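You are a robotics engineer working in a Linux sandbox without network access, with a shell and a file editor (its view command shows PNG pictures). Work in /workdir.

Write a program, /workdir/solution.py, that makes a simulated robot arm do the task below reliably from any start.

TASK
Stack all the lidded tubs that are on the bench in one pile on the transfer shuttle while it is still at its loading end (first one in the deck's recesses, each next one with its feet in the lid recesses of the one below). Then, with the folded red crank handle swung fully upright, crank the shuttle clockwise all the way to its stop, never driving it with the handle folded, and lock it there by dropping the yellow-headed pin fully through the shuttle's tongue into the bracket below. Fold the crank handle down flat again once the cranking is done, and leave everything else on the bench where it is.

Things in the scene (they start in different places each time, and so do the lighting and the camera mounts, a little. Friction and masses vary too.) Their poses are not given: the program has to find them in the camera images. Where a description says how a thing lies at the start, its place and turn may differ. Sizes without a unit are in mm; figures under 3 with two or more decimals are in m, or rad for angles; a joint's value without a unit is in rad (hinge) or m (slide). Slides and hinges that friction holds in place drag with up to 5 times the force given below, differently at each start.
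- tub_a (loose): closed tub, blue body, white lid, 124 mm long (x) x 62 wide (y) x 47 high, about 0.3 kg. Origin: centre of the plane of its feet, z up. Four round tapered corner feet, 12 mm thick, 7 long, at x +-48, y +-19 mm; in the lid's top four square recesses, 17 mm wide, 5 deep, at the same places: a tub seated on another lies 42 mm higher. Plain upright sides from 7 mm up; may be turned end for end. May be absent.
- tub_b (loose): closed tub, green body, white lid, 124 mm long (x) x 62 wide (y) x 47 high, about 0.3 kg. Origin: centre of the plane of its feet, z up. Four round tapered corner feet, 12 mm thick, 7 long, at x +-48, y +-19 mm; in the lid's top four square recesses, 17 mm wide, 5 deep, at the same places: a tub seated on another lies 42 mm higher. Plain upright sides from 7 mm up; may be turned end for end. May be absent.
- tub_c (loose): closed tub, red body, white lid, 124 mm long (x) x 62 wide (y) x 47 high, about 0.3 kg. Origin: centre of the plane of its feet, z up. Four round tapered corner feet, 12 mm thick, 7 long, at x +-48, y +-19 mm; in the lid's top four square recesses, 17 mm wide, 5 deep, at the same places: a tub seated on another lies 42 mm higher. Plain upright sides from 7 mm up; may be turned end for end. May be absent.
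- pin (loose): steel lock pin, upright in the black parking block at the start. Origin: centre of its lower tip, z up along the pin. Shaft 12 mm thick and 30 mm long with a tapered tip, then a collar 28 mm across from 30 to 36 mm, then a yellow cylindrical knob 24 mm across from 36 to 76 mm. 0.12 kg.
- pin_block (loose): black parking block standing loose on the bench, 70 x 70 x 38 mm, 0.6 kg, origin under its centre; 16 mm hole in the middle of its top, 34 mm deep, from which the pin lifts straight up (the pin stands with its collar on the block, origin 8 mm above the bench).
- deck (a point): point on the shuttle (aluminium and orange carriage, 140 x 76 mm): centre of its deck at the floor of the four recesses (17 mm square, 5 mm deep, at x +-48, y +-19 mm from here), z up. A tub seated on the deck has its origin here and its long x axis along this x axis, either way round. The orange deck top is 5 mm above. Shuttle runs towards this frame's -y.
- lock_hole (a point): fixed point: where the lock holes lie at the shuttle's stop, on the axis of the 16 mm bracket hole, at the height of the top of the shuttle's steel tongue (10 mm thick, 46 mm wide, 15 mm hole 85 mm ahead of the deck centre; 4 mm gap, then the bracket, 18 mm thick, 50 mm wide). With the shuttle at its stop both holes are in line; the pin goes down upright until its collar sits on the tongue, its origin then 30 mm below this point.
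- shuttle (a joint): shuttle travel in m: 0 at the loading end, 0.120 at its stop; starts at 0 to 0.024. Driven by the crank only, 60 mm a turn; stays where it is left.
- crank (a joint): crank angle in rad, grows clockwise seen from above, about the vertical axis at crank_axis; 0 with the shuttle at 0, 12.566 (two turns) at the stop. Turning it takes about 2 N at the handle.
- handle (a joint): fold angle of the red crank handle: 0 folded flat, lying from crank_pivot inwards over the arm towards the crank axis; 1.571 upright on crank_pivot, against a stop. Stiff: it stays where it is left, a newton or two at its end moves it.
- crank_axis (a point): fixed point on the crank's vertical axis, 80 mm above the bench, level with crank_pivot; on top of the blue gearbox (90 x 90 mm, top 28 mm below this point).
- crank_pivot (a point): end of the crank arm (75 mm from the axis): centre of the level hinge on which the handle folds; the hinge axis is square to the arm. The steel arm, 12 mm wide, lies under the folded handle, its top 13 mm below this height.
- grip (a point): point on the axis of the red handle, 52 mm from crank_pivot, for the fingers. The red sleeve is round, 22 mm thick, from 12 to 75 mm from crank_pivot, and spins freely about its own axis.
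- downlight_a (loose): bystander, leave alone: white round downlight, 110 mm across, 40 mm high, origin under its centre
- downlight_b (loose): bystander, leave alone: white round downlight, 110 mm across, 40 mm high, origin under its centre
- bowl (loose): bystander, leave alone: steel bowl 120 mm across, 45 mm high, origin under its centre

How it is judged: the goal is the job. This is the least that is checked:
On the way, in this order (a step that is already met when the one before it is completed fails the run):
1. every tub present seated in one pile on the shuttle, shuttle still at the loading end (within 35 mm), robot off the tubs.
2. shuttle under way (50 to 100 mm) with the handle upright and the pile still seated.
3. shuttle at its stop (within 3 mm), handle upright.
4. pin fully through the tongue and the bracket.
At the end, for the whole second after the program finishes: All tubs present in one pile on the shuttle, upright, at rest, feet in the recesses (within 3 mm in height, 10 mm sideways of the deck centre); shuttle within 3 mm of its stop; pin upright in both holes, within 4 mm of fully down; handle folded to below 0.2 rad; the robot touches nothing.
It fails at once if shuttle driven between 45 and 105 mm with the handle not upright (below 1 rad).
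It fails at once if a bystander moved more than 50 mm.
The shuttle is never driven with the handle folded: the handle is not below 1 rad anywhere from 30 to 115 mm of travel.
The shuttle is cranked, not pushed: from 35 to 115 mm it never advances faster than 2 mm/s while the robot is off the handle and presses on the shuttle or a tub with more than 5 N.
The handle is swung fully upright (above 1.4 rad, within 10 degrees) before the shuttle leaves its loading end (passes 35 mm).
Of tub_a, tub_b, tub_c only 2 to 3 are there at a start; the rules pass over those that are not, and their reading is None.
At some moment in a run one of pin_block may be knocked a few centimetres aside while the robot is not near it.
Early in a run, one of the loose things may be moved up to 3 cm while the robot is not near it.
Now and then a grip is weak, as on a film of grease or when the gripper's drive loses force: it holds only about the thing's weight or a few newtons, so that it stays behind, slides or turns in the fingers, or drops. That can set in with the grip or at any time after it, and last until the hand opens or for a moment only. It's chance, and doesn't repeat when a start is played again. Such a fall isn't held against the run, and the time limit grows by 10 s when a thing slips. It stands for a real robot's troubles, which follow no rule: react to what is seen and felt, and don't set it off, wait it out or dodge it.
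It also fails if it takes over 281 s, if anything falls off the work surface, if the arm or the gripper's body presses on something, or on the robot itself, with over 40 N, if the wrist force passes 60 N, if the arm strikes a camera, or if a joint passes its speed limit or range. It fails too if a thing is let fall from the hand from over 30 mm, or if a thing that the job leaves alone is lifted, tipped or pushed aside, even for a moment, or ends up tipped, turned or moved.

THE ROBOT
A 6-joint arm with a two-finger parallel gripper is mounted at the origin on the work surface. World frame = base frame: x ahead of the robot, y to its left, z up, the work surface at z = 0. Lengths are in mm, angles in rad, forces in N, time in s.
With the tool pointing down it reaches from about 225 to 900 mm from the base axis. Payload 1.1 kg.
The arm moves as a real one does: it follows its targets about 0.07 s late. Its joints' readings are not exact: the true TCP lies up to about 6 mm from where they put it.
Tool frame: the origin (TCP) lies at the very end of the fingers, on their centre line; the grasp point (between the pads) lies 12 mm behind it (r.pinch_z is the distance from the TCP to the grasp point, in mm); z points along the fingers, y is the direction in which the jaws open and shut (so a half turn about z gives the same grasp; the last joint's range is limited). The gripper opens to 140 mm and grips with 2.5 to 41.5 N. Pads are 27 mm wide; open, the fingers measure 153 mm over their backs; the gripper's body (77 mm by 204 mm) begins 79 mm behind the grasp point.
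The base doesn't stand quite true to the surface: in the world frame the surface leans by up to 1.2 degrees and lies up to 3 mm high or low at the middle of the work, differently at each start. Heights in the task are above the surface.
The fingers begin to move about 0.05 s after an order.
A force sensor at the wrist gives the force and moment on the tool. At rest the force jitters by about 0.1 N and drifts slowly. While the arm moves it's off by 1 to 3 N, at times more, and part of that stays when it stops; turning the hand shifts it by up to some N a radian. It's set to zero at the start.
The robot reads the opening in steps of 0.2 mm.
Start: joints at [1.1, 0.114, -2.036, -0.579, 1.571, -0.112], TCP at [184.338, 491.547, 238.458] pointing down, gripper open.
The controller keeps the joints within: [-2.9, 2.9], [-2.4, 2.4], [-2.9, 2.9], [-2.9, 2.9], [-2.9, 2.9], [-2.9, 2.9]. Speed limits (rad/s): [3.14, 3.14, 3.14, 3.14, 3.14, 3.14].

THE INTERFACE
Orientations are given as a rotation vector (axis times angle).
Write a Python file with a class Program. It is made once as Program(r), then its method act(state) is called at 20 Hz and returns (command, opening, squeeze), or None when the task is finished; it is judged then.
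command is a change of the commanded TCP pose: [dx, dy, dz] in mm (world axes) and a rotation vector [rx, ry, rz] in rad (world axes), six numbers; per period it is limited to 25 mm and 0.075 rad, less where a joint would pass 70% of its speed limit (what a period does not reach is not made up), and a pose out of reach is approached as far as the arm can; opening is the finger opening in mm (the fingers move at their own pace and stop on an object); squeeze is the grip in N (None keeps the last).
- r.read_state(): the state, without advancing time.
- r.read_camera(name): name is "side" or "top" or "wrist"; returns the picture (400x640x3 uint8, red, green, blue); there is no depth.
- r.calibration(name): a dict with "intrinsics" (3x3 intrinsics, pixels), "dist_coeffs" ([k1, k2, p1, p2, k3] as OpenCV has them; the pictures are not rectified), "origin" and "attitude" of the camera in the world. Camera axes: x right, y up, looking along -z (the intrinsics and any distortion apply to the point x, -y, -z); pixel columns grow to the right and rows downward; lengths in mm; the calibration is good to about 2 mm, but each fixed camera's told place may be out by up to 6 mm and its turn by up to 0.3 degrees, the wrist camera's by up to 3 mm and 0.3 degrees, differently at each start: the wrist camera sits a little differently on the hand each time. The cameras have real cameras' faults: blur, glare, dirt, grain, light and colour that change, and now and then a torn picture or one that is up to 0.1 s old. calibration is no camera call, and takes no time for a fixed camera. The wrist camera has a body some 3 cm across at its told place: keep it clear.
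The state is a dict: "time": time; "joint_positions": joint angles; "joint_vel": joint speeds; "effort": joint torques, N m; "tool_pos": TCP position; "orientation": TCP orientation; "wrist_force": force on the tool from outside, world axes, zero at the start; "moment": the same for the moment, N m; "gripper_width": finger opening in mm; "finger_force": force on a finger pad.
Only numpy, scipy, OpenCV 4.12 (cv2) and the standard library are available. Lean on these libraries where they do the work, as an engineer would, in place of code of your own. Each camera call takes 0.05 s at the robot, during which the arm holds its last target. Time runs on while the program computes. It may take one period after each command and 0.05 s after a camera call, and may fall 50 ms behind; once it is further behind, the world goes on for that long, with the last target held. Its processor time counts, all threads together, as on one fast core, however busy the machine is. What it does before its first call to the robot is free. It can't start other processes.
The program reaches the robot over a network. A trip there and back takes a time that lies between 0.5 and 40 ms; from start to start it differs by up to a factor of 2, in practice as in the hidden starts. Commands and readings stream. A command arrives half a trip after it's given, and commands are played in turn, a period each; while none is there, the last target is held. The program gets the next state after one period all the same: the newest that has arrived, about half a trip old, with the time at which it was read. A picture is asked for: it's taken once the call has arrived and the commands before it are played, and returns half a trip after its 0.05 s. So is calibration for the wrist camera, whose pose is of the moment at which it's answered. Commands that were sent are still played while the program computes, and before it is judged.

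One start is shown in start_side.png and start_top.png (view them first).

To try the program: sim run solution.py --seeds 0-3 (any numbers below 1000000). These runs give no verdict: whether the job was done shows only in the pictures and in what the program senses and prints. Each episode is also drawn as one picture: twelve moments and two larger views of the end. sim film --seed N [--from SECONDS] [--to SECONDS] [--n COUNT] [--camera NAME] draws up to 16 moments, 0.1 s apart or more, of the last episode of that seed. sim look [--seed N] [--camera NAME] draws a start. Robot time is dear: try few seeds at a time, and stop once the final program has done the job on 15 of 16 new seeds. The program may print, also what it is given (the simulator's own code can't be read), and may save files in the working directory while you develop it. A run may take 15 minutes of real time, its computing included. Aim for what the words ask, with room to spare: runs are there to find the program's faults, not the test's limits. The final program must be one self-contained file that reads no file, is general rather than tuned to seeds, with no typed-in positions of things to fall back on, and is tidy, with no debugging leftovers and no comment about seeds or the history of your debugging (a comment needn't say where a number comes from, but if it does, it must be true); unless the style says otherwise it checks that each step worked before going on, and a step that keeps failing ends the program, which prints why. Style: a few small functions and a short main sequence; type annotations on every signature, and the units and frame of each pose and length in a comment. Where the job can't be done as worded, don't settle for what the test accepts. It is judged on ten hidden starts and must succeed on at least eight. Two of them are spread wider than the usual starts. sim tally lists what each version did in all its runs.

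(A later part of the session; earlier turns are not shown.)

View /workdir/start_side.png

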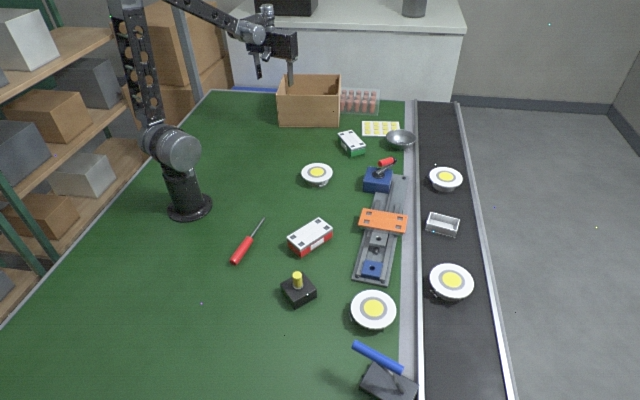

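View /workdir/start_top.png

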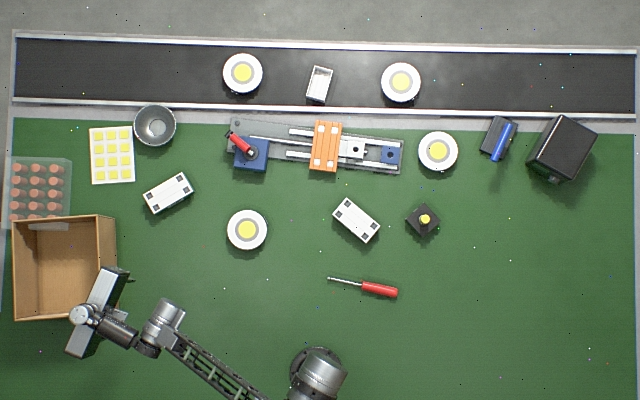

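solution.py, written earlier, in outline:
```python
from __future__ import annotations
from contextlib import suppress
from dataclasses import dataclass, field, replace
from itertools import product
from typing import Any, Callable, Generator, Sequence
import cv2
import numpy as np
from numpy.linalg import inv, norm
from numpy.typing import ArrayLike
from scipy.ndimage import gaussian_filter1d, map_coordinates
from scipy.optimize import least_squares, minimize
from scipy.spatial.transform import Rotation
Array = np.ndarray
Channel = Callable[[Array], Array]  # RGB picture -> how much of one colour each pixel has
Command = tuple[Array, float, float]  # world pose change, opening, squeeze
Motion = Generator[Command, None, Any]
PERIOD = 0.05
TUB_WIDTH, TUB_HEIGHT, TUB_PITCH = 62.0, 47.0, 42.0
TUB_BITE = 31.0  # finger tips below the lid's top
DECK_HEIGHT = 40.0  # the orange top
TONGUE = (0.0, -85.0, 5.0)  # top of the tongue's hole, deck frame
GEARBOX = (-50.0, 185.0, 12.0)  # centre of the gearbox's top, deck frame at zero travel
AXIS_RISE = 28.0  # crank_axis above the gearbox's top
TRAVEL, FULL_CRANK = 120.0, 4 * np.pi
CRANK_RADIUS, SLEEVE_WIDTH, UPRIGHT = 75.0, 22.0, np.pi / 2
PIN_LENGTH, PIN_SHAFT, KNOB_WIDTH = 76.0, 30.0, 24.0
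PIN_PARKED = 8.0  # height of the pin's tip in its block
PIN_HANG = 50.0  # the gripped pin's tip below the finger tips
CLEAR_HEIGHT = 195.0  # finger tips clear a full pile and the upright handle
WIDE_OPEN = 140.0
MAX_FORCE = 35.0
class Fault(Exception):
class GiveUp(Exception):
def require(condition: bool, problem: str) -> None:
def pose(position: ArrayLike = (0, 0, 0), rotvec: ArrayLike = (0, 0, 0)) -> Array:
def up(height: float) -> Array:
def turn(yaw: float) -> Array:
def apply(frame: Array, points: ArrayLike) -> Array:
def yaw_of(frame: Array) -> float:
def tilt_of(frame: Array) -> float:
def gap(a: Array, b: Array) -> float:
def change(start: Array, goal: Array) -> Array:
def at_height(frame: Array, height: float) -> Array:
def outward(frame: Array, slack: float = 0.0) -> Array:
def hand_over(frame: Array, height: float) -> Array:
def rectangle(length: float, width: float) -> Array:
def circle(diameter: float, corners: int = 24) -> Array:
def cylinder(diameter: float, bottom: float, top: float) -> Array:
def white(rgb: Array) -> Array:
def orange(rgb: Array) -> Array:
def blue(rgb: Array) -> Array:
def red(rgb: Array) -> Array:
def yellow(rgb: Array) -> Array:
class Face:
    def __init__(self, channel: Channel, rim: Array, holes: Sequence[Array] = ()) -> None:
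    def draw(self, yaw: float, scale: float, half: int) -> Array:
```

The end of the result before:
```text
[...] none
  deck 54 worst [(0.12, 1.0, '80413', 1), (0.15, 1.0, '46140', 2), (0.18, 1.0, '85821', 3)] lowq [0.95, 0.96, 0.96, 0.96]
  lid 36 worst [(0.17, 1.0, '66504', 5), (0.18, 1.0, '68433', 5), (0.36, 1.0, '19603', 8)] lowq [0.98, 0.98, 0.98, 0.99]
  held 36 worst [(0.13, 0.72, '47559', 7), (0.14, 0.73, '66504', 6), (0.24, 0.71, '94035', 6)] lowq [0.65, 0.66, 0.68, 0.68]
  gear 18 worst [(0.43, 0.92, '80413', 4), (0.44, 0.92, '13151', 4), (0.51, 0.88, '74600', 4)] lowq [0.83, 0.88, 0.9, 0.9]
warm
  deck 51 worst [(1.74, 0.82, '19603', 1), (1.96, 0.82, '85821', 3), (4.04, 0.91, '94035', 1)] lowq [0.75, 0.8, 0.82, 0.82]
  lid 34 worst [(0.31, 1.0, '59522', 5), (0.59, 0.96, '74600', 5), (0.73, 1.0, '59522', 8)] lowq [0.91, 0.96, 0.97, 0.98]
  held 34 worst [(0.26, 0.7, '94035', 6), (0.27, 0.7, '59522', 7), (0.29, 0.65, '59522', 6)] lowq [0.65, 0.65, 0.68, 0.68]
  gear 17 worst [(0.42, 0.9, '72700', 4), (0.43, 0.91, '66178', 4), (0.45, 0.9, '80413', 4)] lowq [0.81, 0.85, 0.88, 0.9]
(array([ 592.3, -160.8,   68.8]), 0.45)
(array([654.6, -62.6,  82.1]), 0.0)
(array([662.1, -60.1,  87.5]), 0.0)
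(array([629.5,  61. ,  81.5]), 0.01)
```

```bash
cd /workdir; awk 'length>120' solution.py; sim run solution.py --seeds 2004,3000,3001,3002,3003,3004,3005,3006
```

```text
seed 2004: ran (163.39 s, 2.02 s of it while the program computed)
  peaks (forces smoothed over 0.04 s; joint_speed as a share of its limit): {'wrist_N': 16.4, 'joint_speed': 0.65}
  printed:
    Done: 3 tubs stacked, crank at 12.58 rad, pin 30 mm down, handle at 0.03 rad.
seed 3000: ran (161.5 s, 2.52 s of it while the program computed)
  peaks (forces smoothed over 0.04 s; joint_speed as a share of its limit): {'wrist_N': 17.8, 'joint_speed': 0.45}
  printed:
    25 s, above the pile: the tub slid in the fingers
    27 s, stack_tubs: the tub is not seated
    Done: 2 tubs stacked, crank at 12.57 rad, pin 30 mm down, handle at 0.03 rad.
seed 3001: ran (159.83 s, 2.05 s of it while the program computed)
  peaks (forces smoothed over 0.04 s; joint_speed as a share of its limit): {'wrist_N': 17.08, 'joint_speed': 0.51}
  printed:
    Done: 3 tubs stacked, crank at 12.57 rad, pin 30 mm down, handle at 0.03 rad.
seed 3002: ran (144.52 s, 1.95 s of it while the program computed)
  peaks (forces smoothed over 0.04 s; joint_speed as a share of its limit): {'wrist_N': 17.5, 'joint_speed': 0.47}
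  printed:
    Done: 2 tubs stacked, crank at 12.57 rad, pin 31 mm down, handle at 0.06 rad.
seed 3003: ran (158.58 s, 1.83 s of it while the program computed)
  peaks (forces smoothed over 0.04 s; joint_speed as a share of its limit): {'wrist_N': 17.03, 'joint_speed': 0.42}
  printed:
    Done: 3 tubs stacked, crank at 12.58 rad, pin 31 mm down, handle at 0.03 rad.
seed 3004: ran (157.75 s, 1.93 s of it while the program computed)
  peaks (forces smoothed over 0.04 s; joint_speed as a share of its limit): {'wrist_N': 16.86, 'joint_speed': 0.42}
  printed:
    Done: 3 tubs stacked, crank at 12.57 rad, pin 31 mm down, handle at 0.04 rad.
seed 3005: ran (141.25 s, 1.73 s of it while the program computed)
  peaks (forces smoothed over 0.04 s; joint_speed as a share of its limit): {'wrist_N': 16.25, 'joint_speed': 0.42}
  printed:
    Done: 2 tubs stacked, crank at 12.58 rad, pin 30 mm down, handle at 0.04 rad.
seed 3006: ran (159.6 s, 1.94 s of it while the program computed)
  peaks (forces smoothed over 0.04 s; joint_speed as a share of its limit): {'wrist_N': 16.56, 'joint_speed': 0.68}
  printed:
    Done: 3 tubs stacked, crank at 12.57 rad, pin 27 mm down, handle at 0.00 rad.
seed 2004 drawn, picture: /workdir/pics/film_50_2004.png
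seed 3000 drawn, picture: /workdir/pics/film_50_3000.png
seed 3001 drawn, picture: /workdir/pics/film_50_3001.png
seed 3002 drawn, picture: /workdir/pics/film_50_3002.png
seed 3003 drawn, picture: /workdir/pics/film_50_3003.png
seed 3004 drawn, picture: /workdir/pics/film_50_3004.png
seed 3005 drawn, picture: /workdir/pics/film_50_3005.png
seed 3006 drawn, picture: /workdir/pics/film_50_3006.png
8 run
```

```bash
cd /workdir; sim run solution.py --seeds 3007-3015; sim tally; python3 -c "
import cv2,glob,numpy as np
I=[]
for s in range(3000,3016):
    a=cv2.imread(glob.glob(f'pics/film_*_{s}.png')[0])[675:];cv2.putText(a,str(s),(620,50),0,1.2,(0,0,255),3);I.append(cv2.resize(a,None,fx=.8,fy=.8,interpolation=cv2.INTER_AREA))
for k in (0,1): cv2.imwrite(f'dev/m{k}.png',np.vstack([np.hstack(I[i:i+2]) for i in range(8*k,8*k+8,2)]))"
```

View /workdir/dev/m0.png

View /workdir/dev/m1.png

```text
seed 3007: ran (141.25 s, 2.15 s of it while the program computed)
  peaks (forces smoothed over 0.04 s; joint_speed as a share of its limit): {'wrist_N': 14.8, 'joint_speed': 0.49}
  printed:
    Done: 2 tubs stacked, crank at 12.57 rad, pin 28 mm down, handle at 0.00 rad.
seed 3008: ran (141.37 s, 1.93 s of it while the program computed)
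  peaks (forces smoothed over 0.04 s; joint_speed as a share of its limit): {'wrist_N': 15.0, 'joint_speed': 0.43}
  printed:
    Done: 2 tubs stacked, crank at 12.57 rad, pin 27 mm down, handle at 0.00 rad.
seed 3009: ran (176.18 s, 2.73 s of it while the program computed)
  peaks (forces smoothed over 0.04 s; joint_speed as a share of its limit): {'wrist_N': 15.75, 'joint_speed': 0.68}
  printed:
    22 s, stack_tubs: the tub slid in the fingers
    Done: 3 tubs stacked, crank at 12.58 rad, pin 26 mm down, handle at 0.00 rad.
seed 3010: ran (164.02 s, 2.12 s of it while the program computed)
  peaks (forces smoothed over 0.04 s; joint_speed as a share of its limit): {'wrist_N': 18.99, 'joint_speed': 0.51}
  printed:
    Done: 3 tubs stacked, crank at 12.57 rad, pin 29 mm down, handle at 0.03 rad.
seed 3011: ran (143.49 s, 2.03 s of it while the program computed)
  peaks (forces smoothed over 0.04 s; joint_speed as a share of its limit): {'wrist_N': 15.8, 'joint_speed': 0.6}
  printed:
    Done: 2 tubs stacked, crank at 12.57 rad, pin 28 mm down, handle at 0.01 rad.
seed 3012: ran (143.32 s, 1.72 s of it while the program computed)
  peaks (forces smoothed over 0.04 s; joint_speed as a share of its limit): {'wrist_N': 15.1, 'joint_speed': 0.47}
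  printed:
    Done: 2 tubs stacked, crank at 12.58 rad, pin 30 mm down, handle at 0.02 rad.
seed 3013: ran (160.62 s, 2.0 s of it while the program computed)
  peaks (forces smoothed over 0.04 s; joint_speed as a share of its limit): {'wrist_N': 17.4, 'joint_speed': 0.6}
  printed:
    Done: 3 tubs stacked, crank at 12.58 rad, pin 28 mm down, handle at 0.00 rad.
seed 3014: ran (146.46 s, 1.84 s of it while the program computed)
  peaks (forces smoothed over 0.04 s; joint_speed as a share of its limit): {'wrist_N': 16.26, 'joint_speed': 0.5}
  printed:
    Done: 2 tubs stacked, crank at 12.57 rad, pin 28 mm down, handle at 0.01 rad.
seed 3015: ran (158.02 s, 2.15 s of it while the program computed)
  peaks (forces smoothed over 0.04 s; joint_speed as a share of its limit): {'wrist_N': 15.95, 'joint_speed': 0.42}
  printed:
    Done: 3 tubs stacked, crank at 12.57 rad, pin 30 mm down, handle at 0.04 rad.
seed 3007 drawn, picture: /workdir/pics/film_59_3007.png
seed 3008 drawn, picture: /workdir/pics/film_59_3008.png
seed 3009 drawn, picture: /workdir/pics/film_59_3009.png
seed 3010 drawn, picture: /workdir/pics/film_59_3010.png
seed 3011 drawn, picture: /workdir/pics/film_59_3011.png
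seed 3012 drawn, picture: /workdir/pics/film_59_3012.png
seed 3013 drawn, picture: /workdir/pics/film_59_3013.png
seed 3014 drawn, picture: /workdir/pics/film_59_3014.png
seed 3015 drawn, picture: /workdir/pics/film_59_3015.png
9 run
version 1, dev/cap.py: 1 runs, on seeds 0; peak wrist force 0 N, highest fall 0 mm, largest shift of a thing to be left alone 0 mm
version 2, dev/ex.py: 1 runs, on seeds 0; peak wrist force 17 N, highest fall 0 mm, largest shift of a thing to be left alone 0 mm
version 3, dev/dbg.py: 1 runs, on seeds 0; peak wrist force 61 N, highest fall 1 mm, largest shift of a thing to be left alone 32 mm
version 4, dev/dbg.py: 4 runs, on seeds 1-4; peak wrist force 26 N, highest fall 0 mm, largest shift of a thing to be left alone 29 mm
version 5, dev/dbg.py: 8 runs, on seeds 5-12; peak wrist force 26 N, highest fall 0 mm, largest shift of a thing to be left alone 47 mm
version 6, dev/dbg.py: 4 runs, on seeds 14,18,27,30; peak wrist force 14 N, highest fall 96 mm, largest shift of a thing to be left alone 37 mm
version 7, dev/dbg.py: 2 runs, on seeds 18,26; peak wrist force 18 N, highest fall 0 mm, largest shift of a thing to be left alone 37 mm
version 8, solution.py: 8 runs, on seeds 1000-1007; peak wrist force 17 N, highest fall 0 mm, largest shift of a thing to be left alone 40 mm
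version 9, dev/dbg.py: 3 runs, on seeds 1004-1005,1007; peak wrist force 16 N, highest fall 0 mm, largest shift of a thing to be left alone 35 mm
version 10, solution.py: 8 runs, on seeds 2000-2007; peak wrist force 18 N, highest fall 0 mm, largest shift of a thing to be left alone 44 mm
version 11, dev/dbg.py: 2 runs, on seeds 2004,2007; peak wrist force 16 N, highest fall 0 mm, largest shift of a thing to be left alone 42 mm
version 12, solution.py as it stands: 17 runs, on seeds 2004,3000-3015; peak wrist force 19 N, highest fall 6 mm, largest shift of a thing to be left alone 47 mm
```

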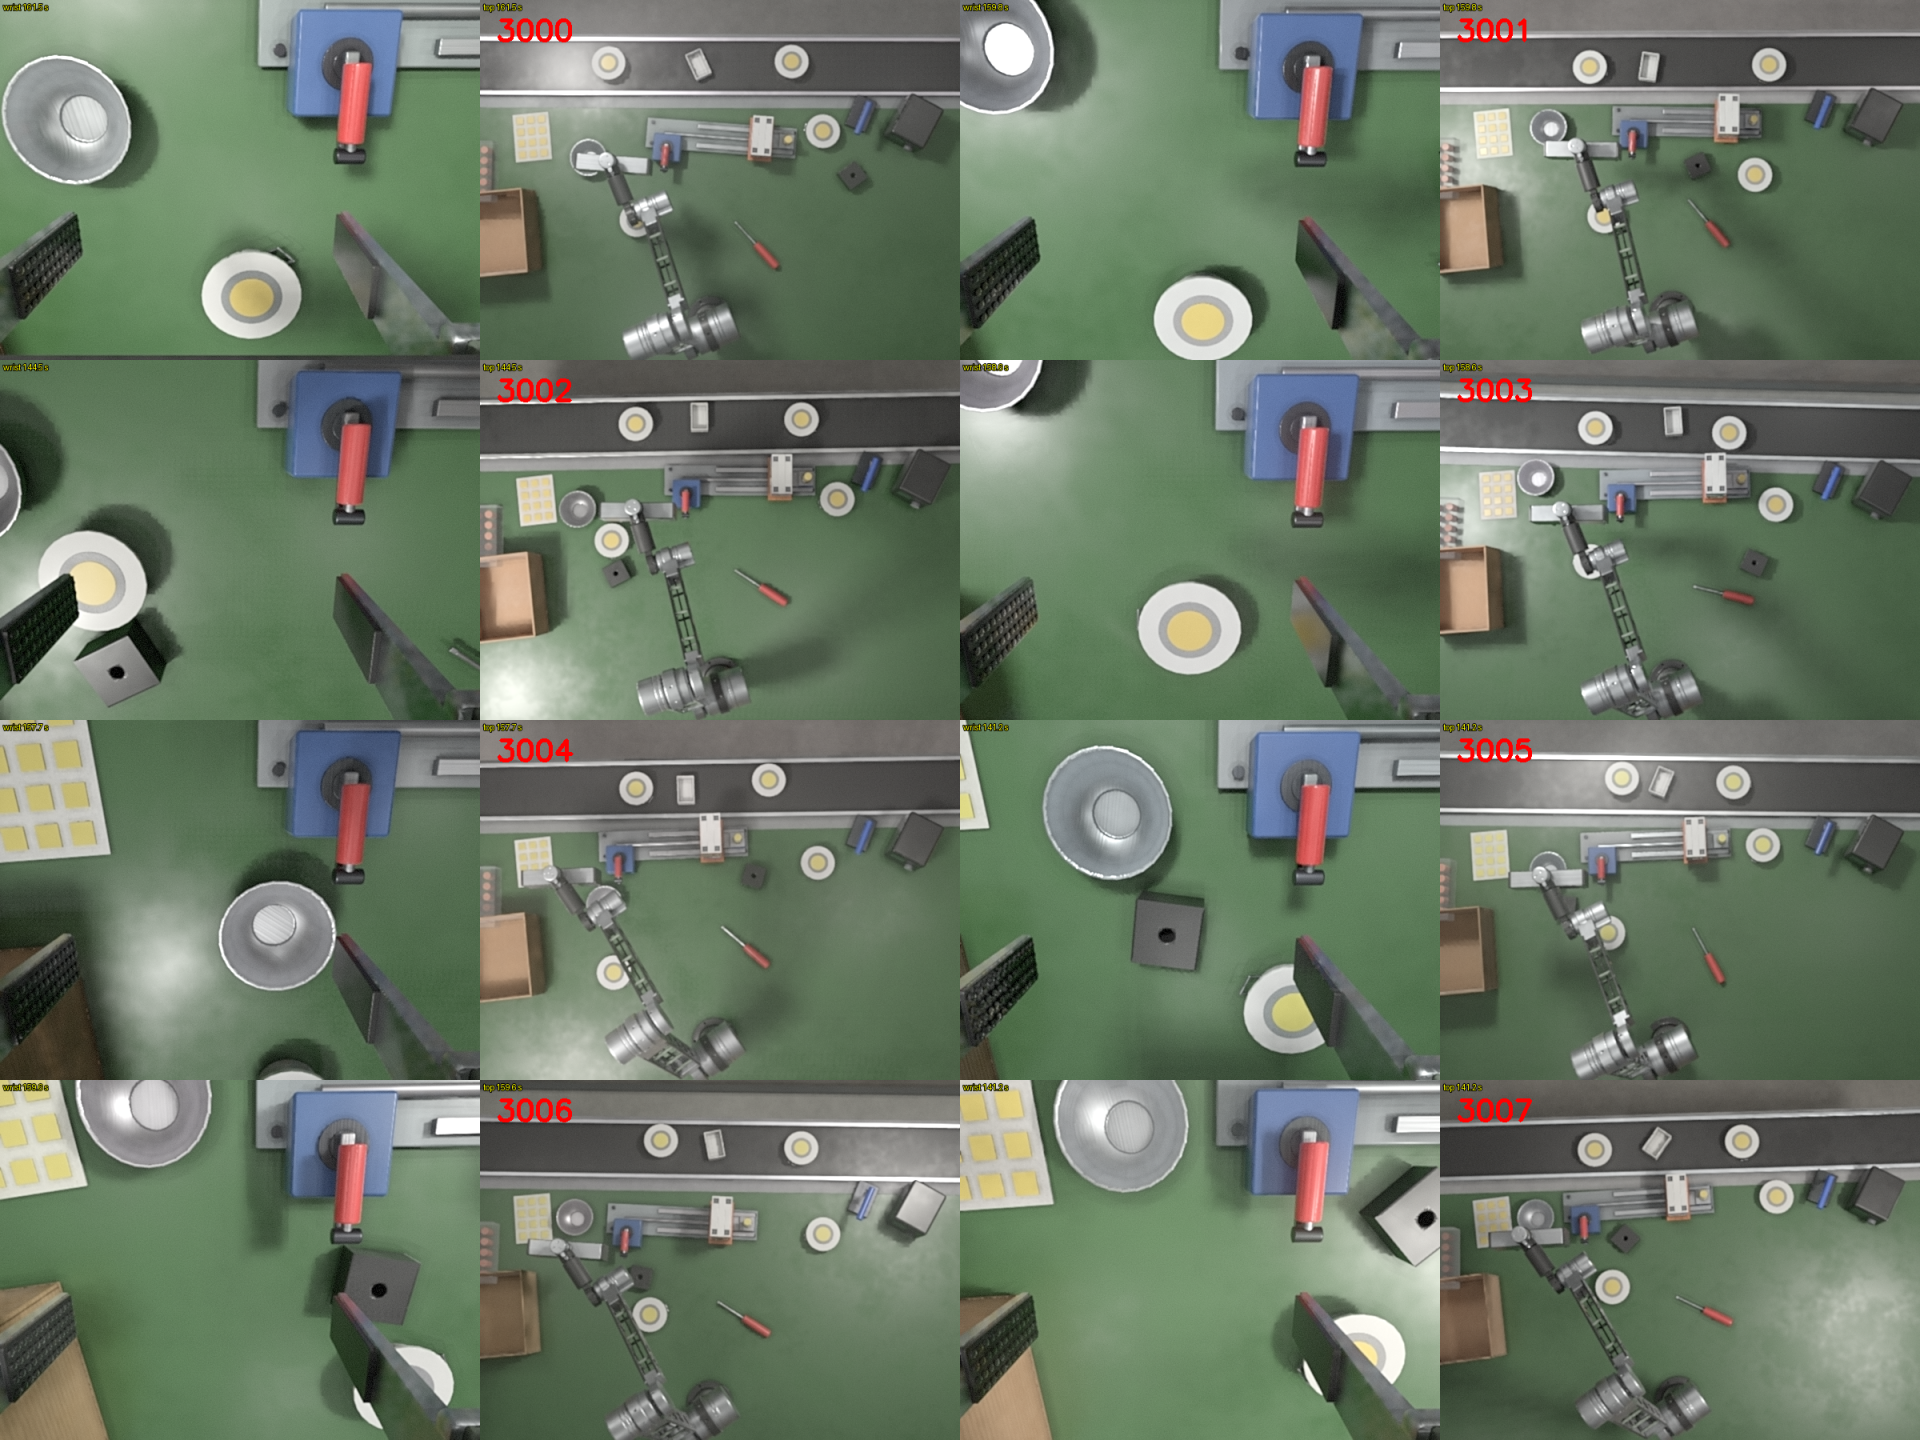

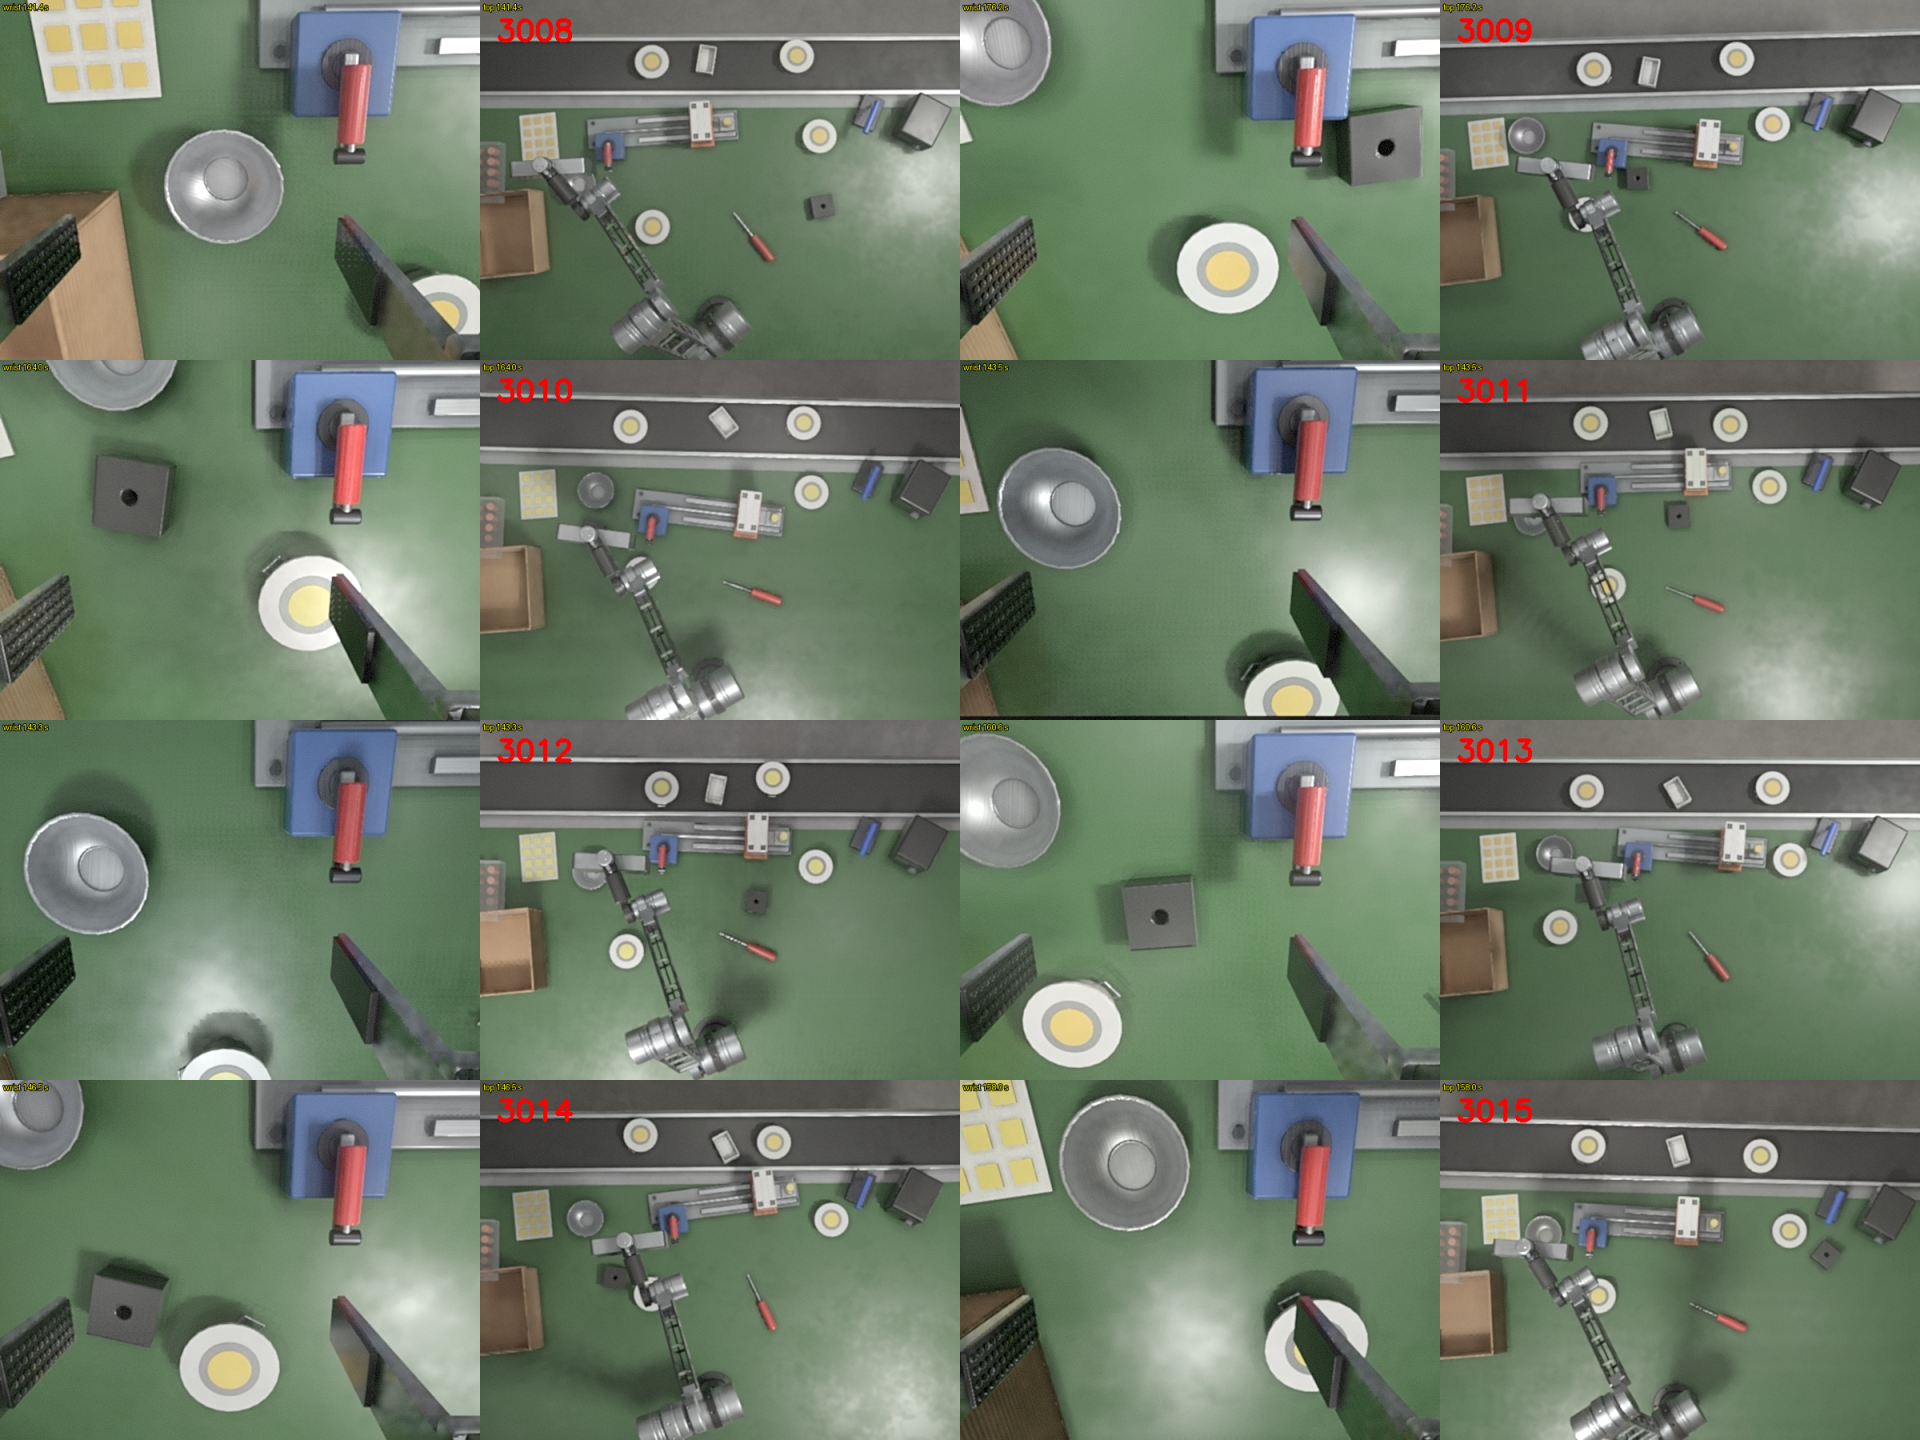

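```bash
cd /workdir; for s in $(seq 3000 3015); do sim film --seed $s --camera top --n 2 | grep -o '/workdir.*png'; done > dev/f.txt; python3 -c "
import cv2,numpy as np
I=[]
for s,f in enumerate(open('dev/f.txt').read().split()):
    a=cv2.imread(f);w=a.shape[1]//2
    if not s: print(a.shape)
    A,B=[cv2.cvtColor(x,cv2.COLOR_BGR2GRAY) for x in (a[:,:w],a[:,w:2*w])];m=cv2.resize(np.uint8(np.clip(np.dstack([B,B,A])*1.5,0,255)),(480,360));cv2.putText(m,str(3000+s),(200,25),0,.8,(0,255,255),2);I.append(m)
cv2.imwrite('dev/m.png',np.vstack([np.hstack(I[i:i+4]) for i in range(0,16,4)]))"; grep -nE 'seed|open\(|pickle' solution.py; wc -l solution.py
```

View /workdir/dev/m.png

```text
(450, 1200, 3)
862 solution.py
```

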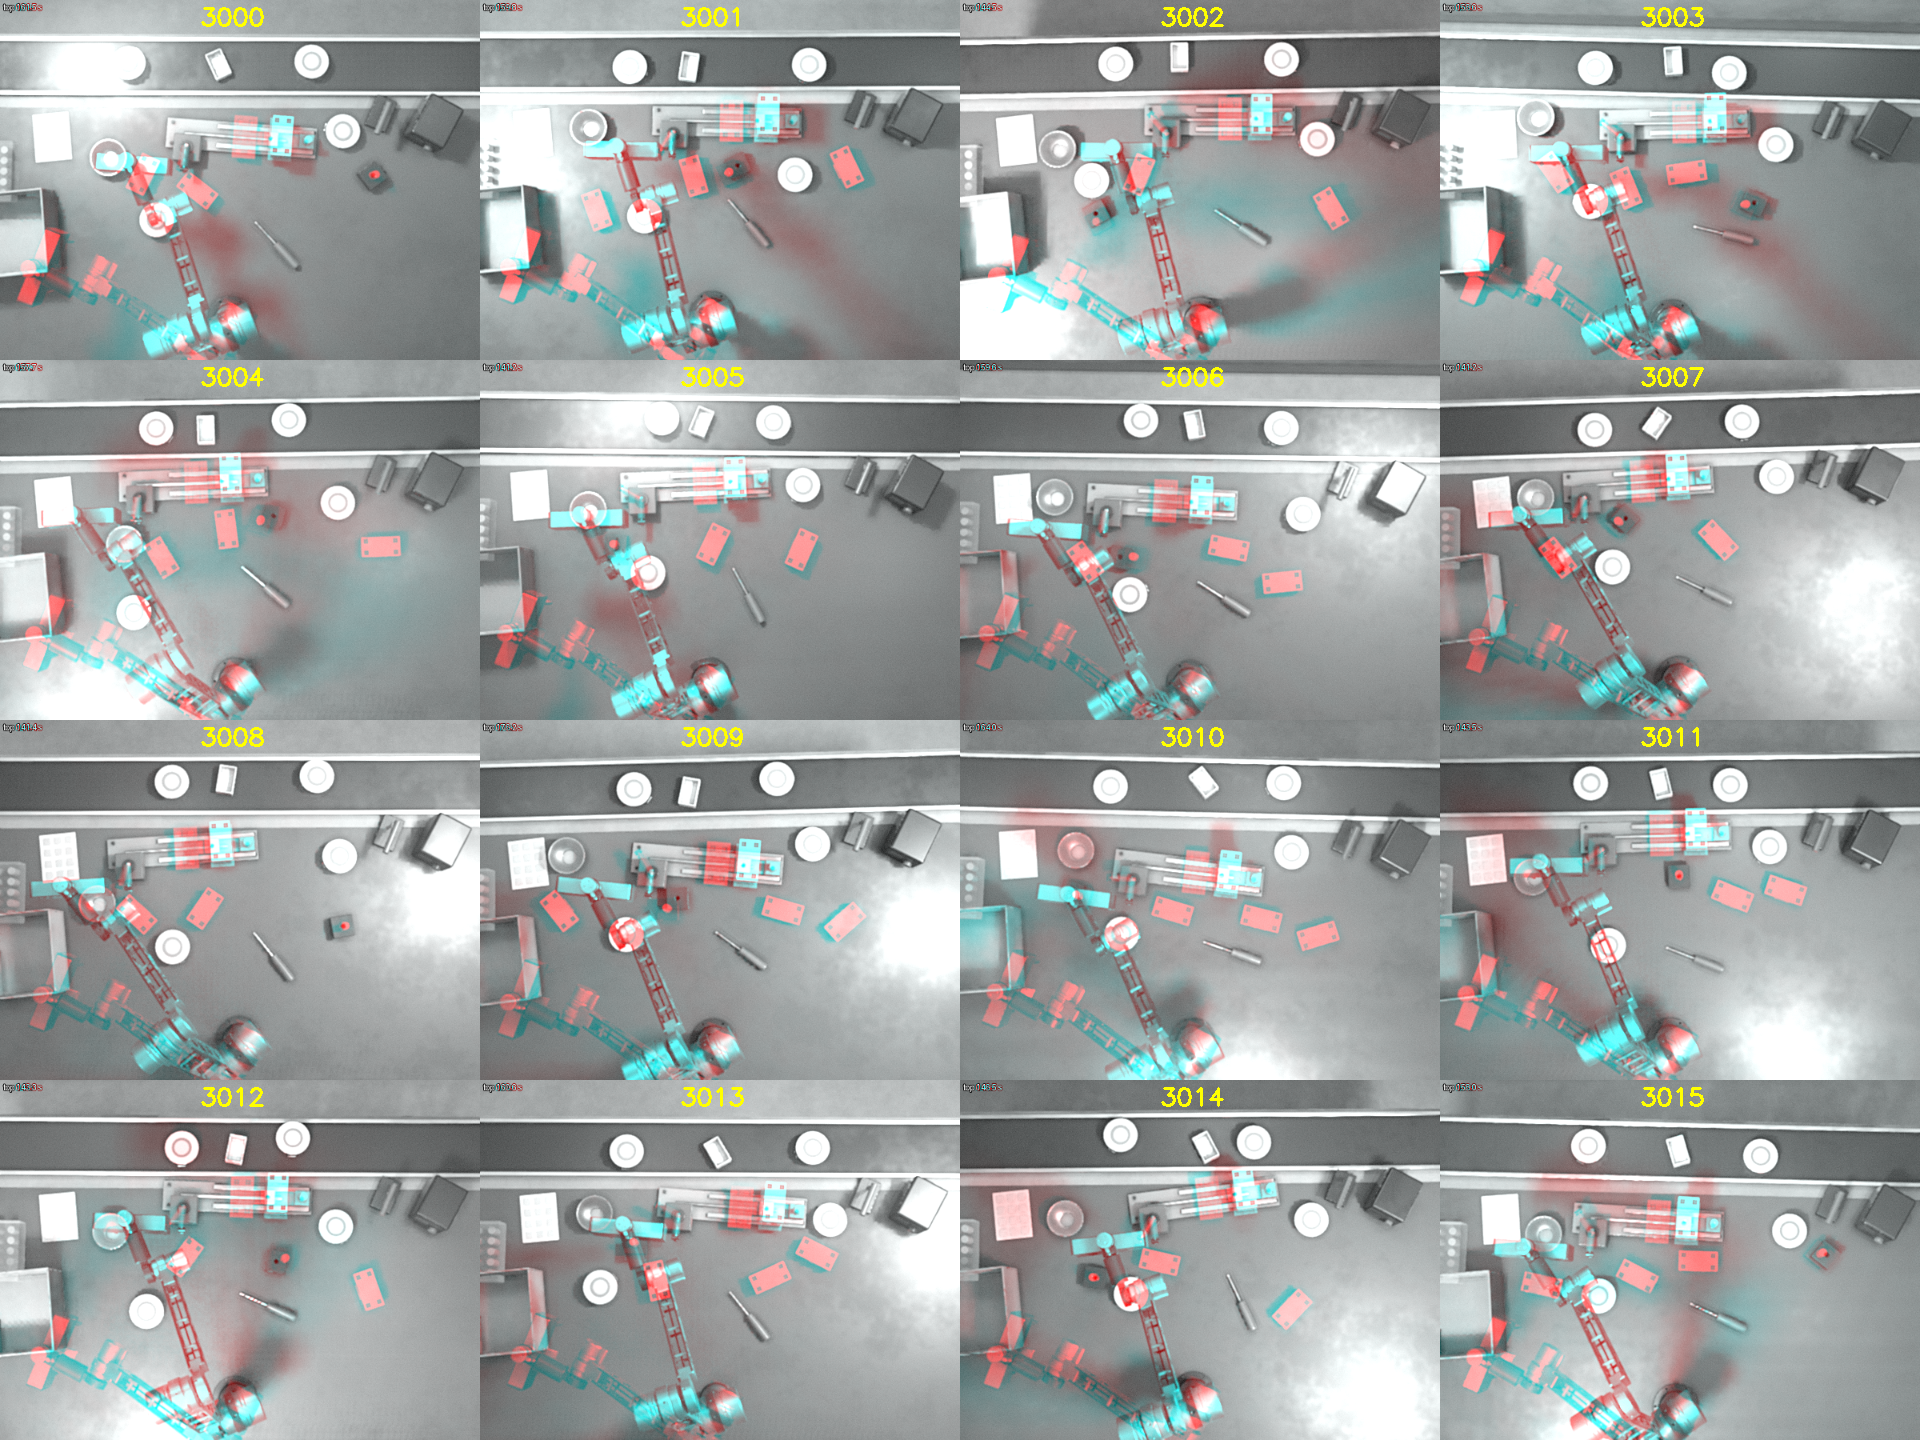

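```bash
cd /workdir; cp $(sim film --seed 3009 --camera top --from 0 --to 150 --n 16 | grep -o '/workdir.*png') dev/m.png; cd dev; python3 - <<'E'
import sys,pickle,glob;sys.path.insert(0,'..')
from solution import *
for f in sorted(glob.glob('log_*.pkl')):
    L=pickle.load(open(f,'rb'));S=np.array(L['s'])
    P=[(v[0],spot_pin(View(np.float32(v[2]),*L['v'][0][3:6]),[])[:2,3]) for v in L['v'] if v[1]=='top' and v[0]<118]
    for (t0,a),(t1,b) in zip(P,P[1:]):
        if norm(a-b)>10:
            s=S[(S[:,0]>t0)&(S[:,0]<t1)];print(f,round(t0),round(t1),'shift',round(norm(a-b)),'closest TCP',norm(s[:,4:7]-[*a,50],axis=1).min().round())
E
```

View /workdir/dev/m.png

```text
log_13151.pkl 1 50 shift 44 closest TCP 171.0
log_15225.pkl 1 56 shift 33 closest TCP 181.0
log_19312.pkl 1 63 shift 32 closest TCP 114.0
log_24816.pkl 1 49 shift 39 closest TCP 133.0
log_24816.pkl 49 108 shift 16 closest TCP 158.0
log_26129.pkl 1 67 shift 41 closest TCP 209.0
log_27636.pkl 1 49 shift 26 closest TCP 87.0
log_46140.pkl 51 102 shift 50 closest TCP 230.0
log_47559.pkl 1 48 shift 28 closest TCP 208.0
log_59522.pkl 1 48 shift 36 closest TCP 72.0
log_65672.pkl 1 62 shift 32 closest TCP 187.0
log_68433.pkl 1 50 shift 40 closest TCP 77.0
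log_72700.pkl 1 49 shift 322 closest TCP 323.0
log_74600.pkl 1 65 shift 24 closest TCP 156.0
log_80413.pkl 1 65 shift 29 closest TCP 175.0
log_85821.pkl 1 66 shift 37 closest TCP 158.0
log_92284.pkl 1 67 shift 25 closest TCP 126.0
log_94035.pkl 1 45 shift 32 closest TCP 151.0
log_99787.pkl 1 55 shift 32 closest TCP 157.0
```

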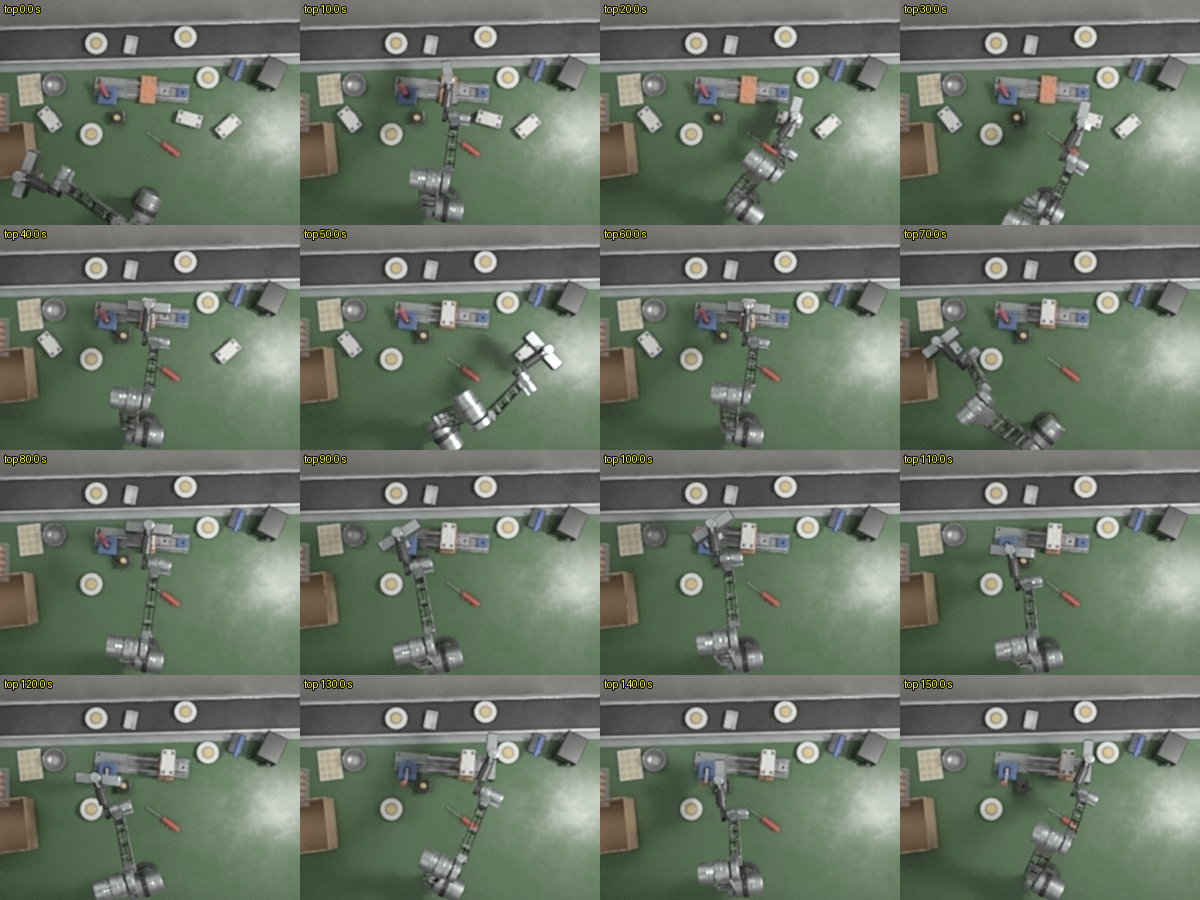

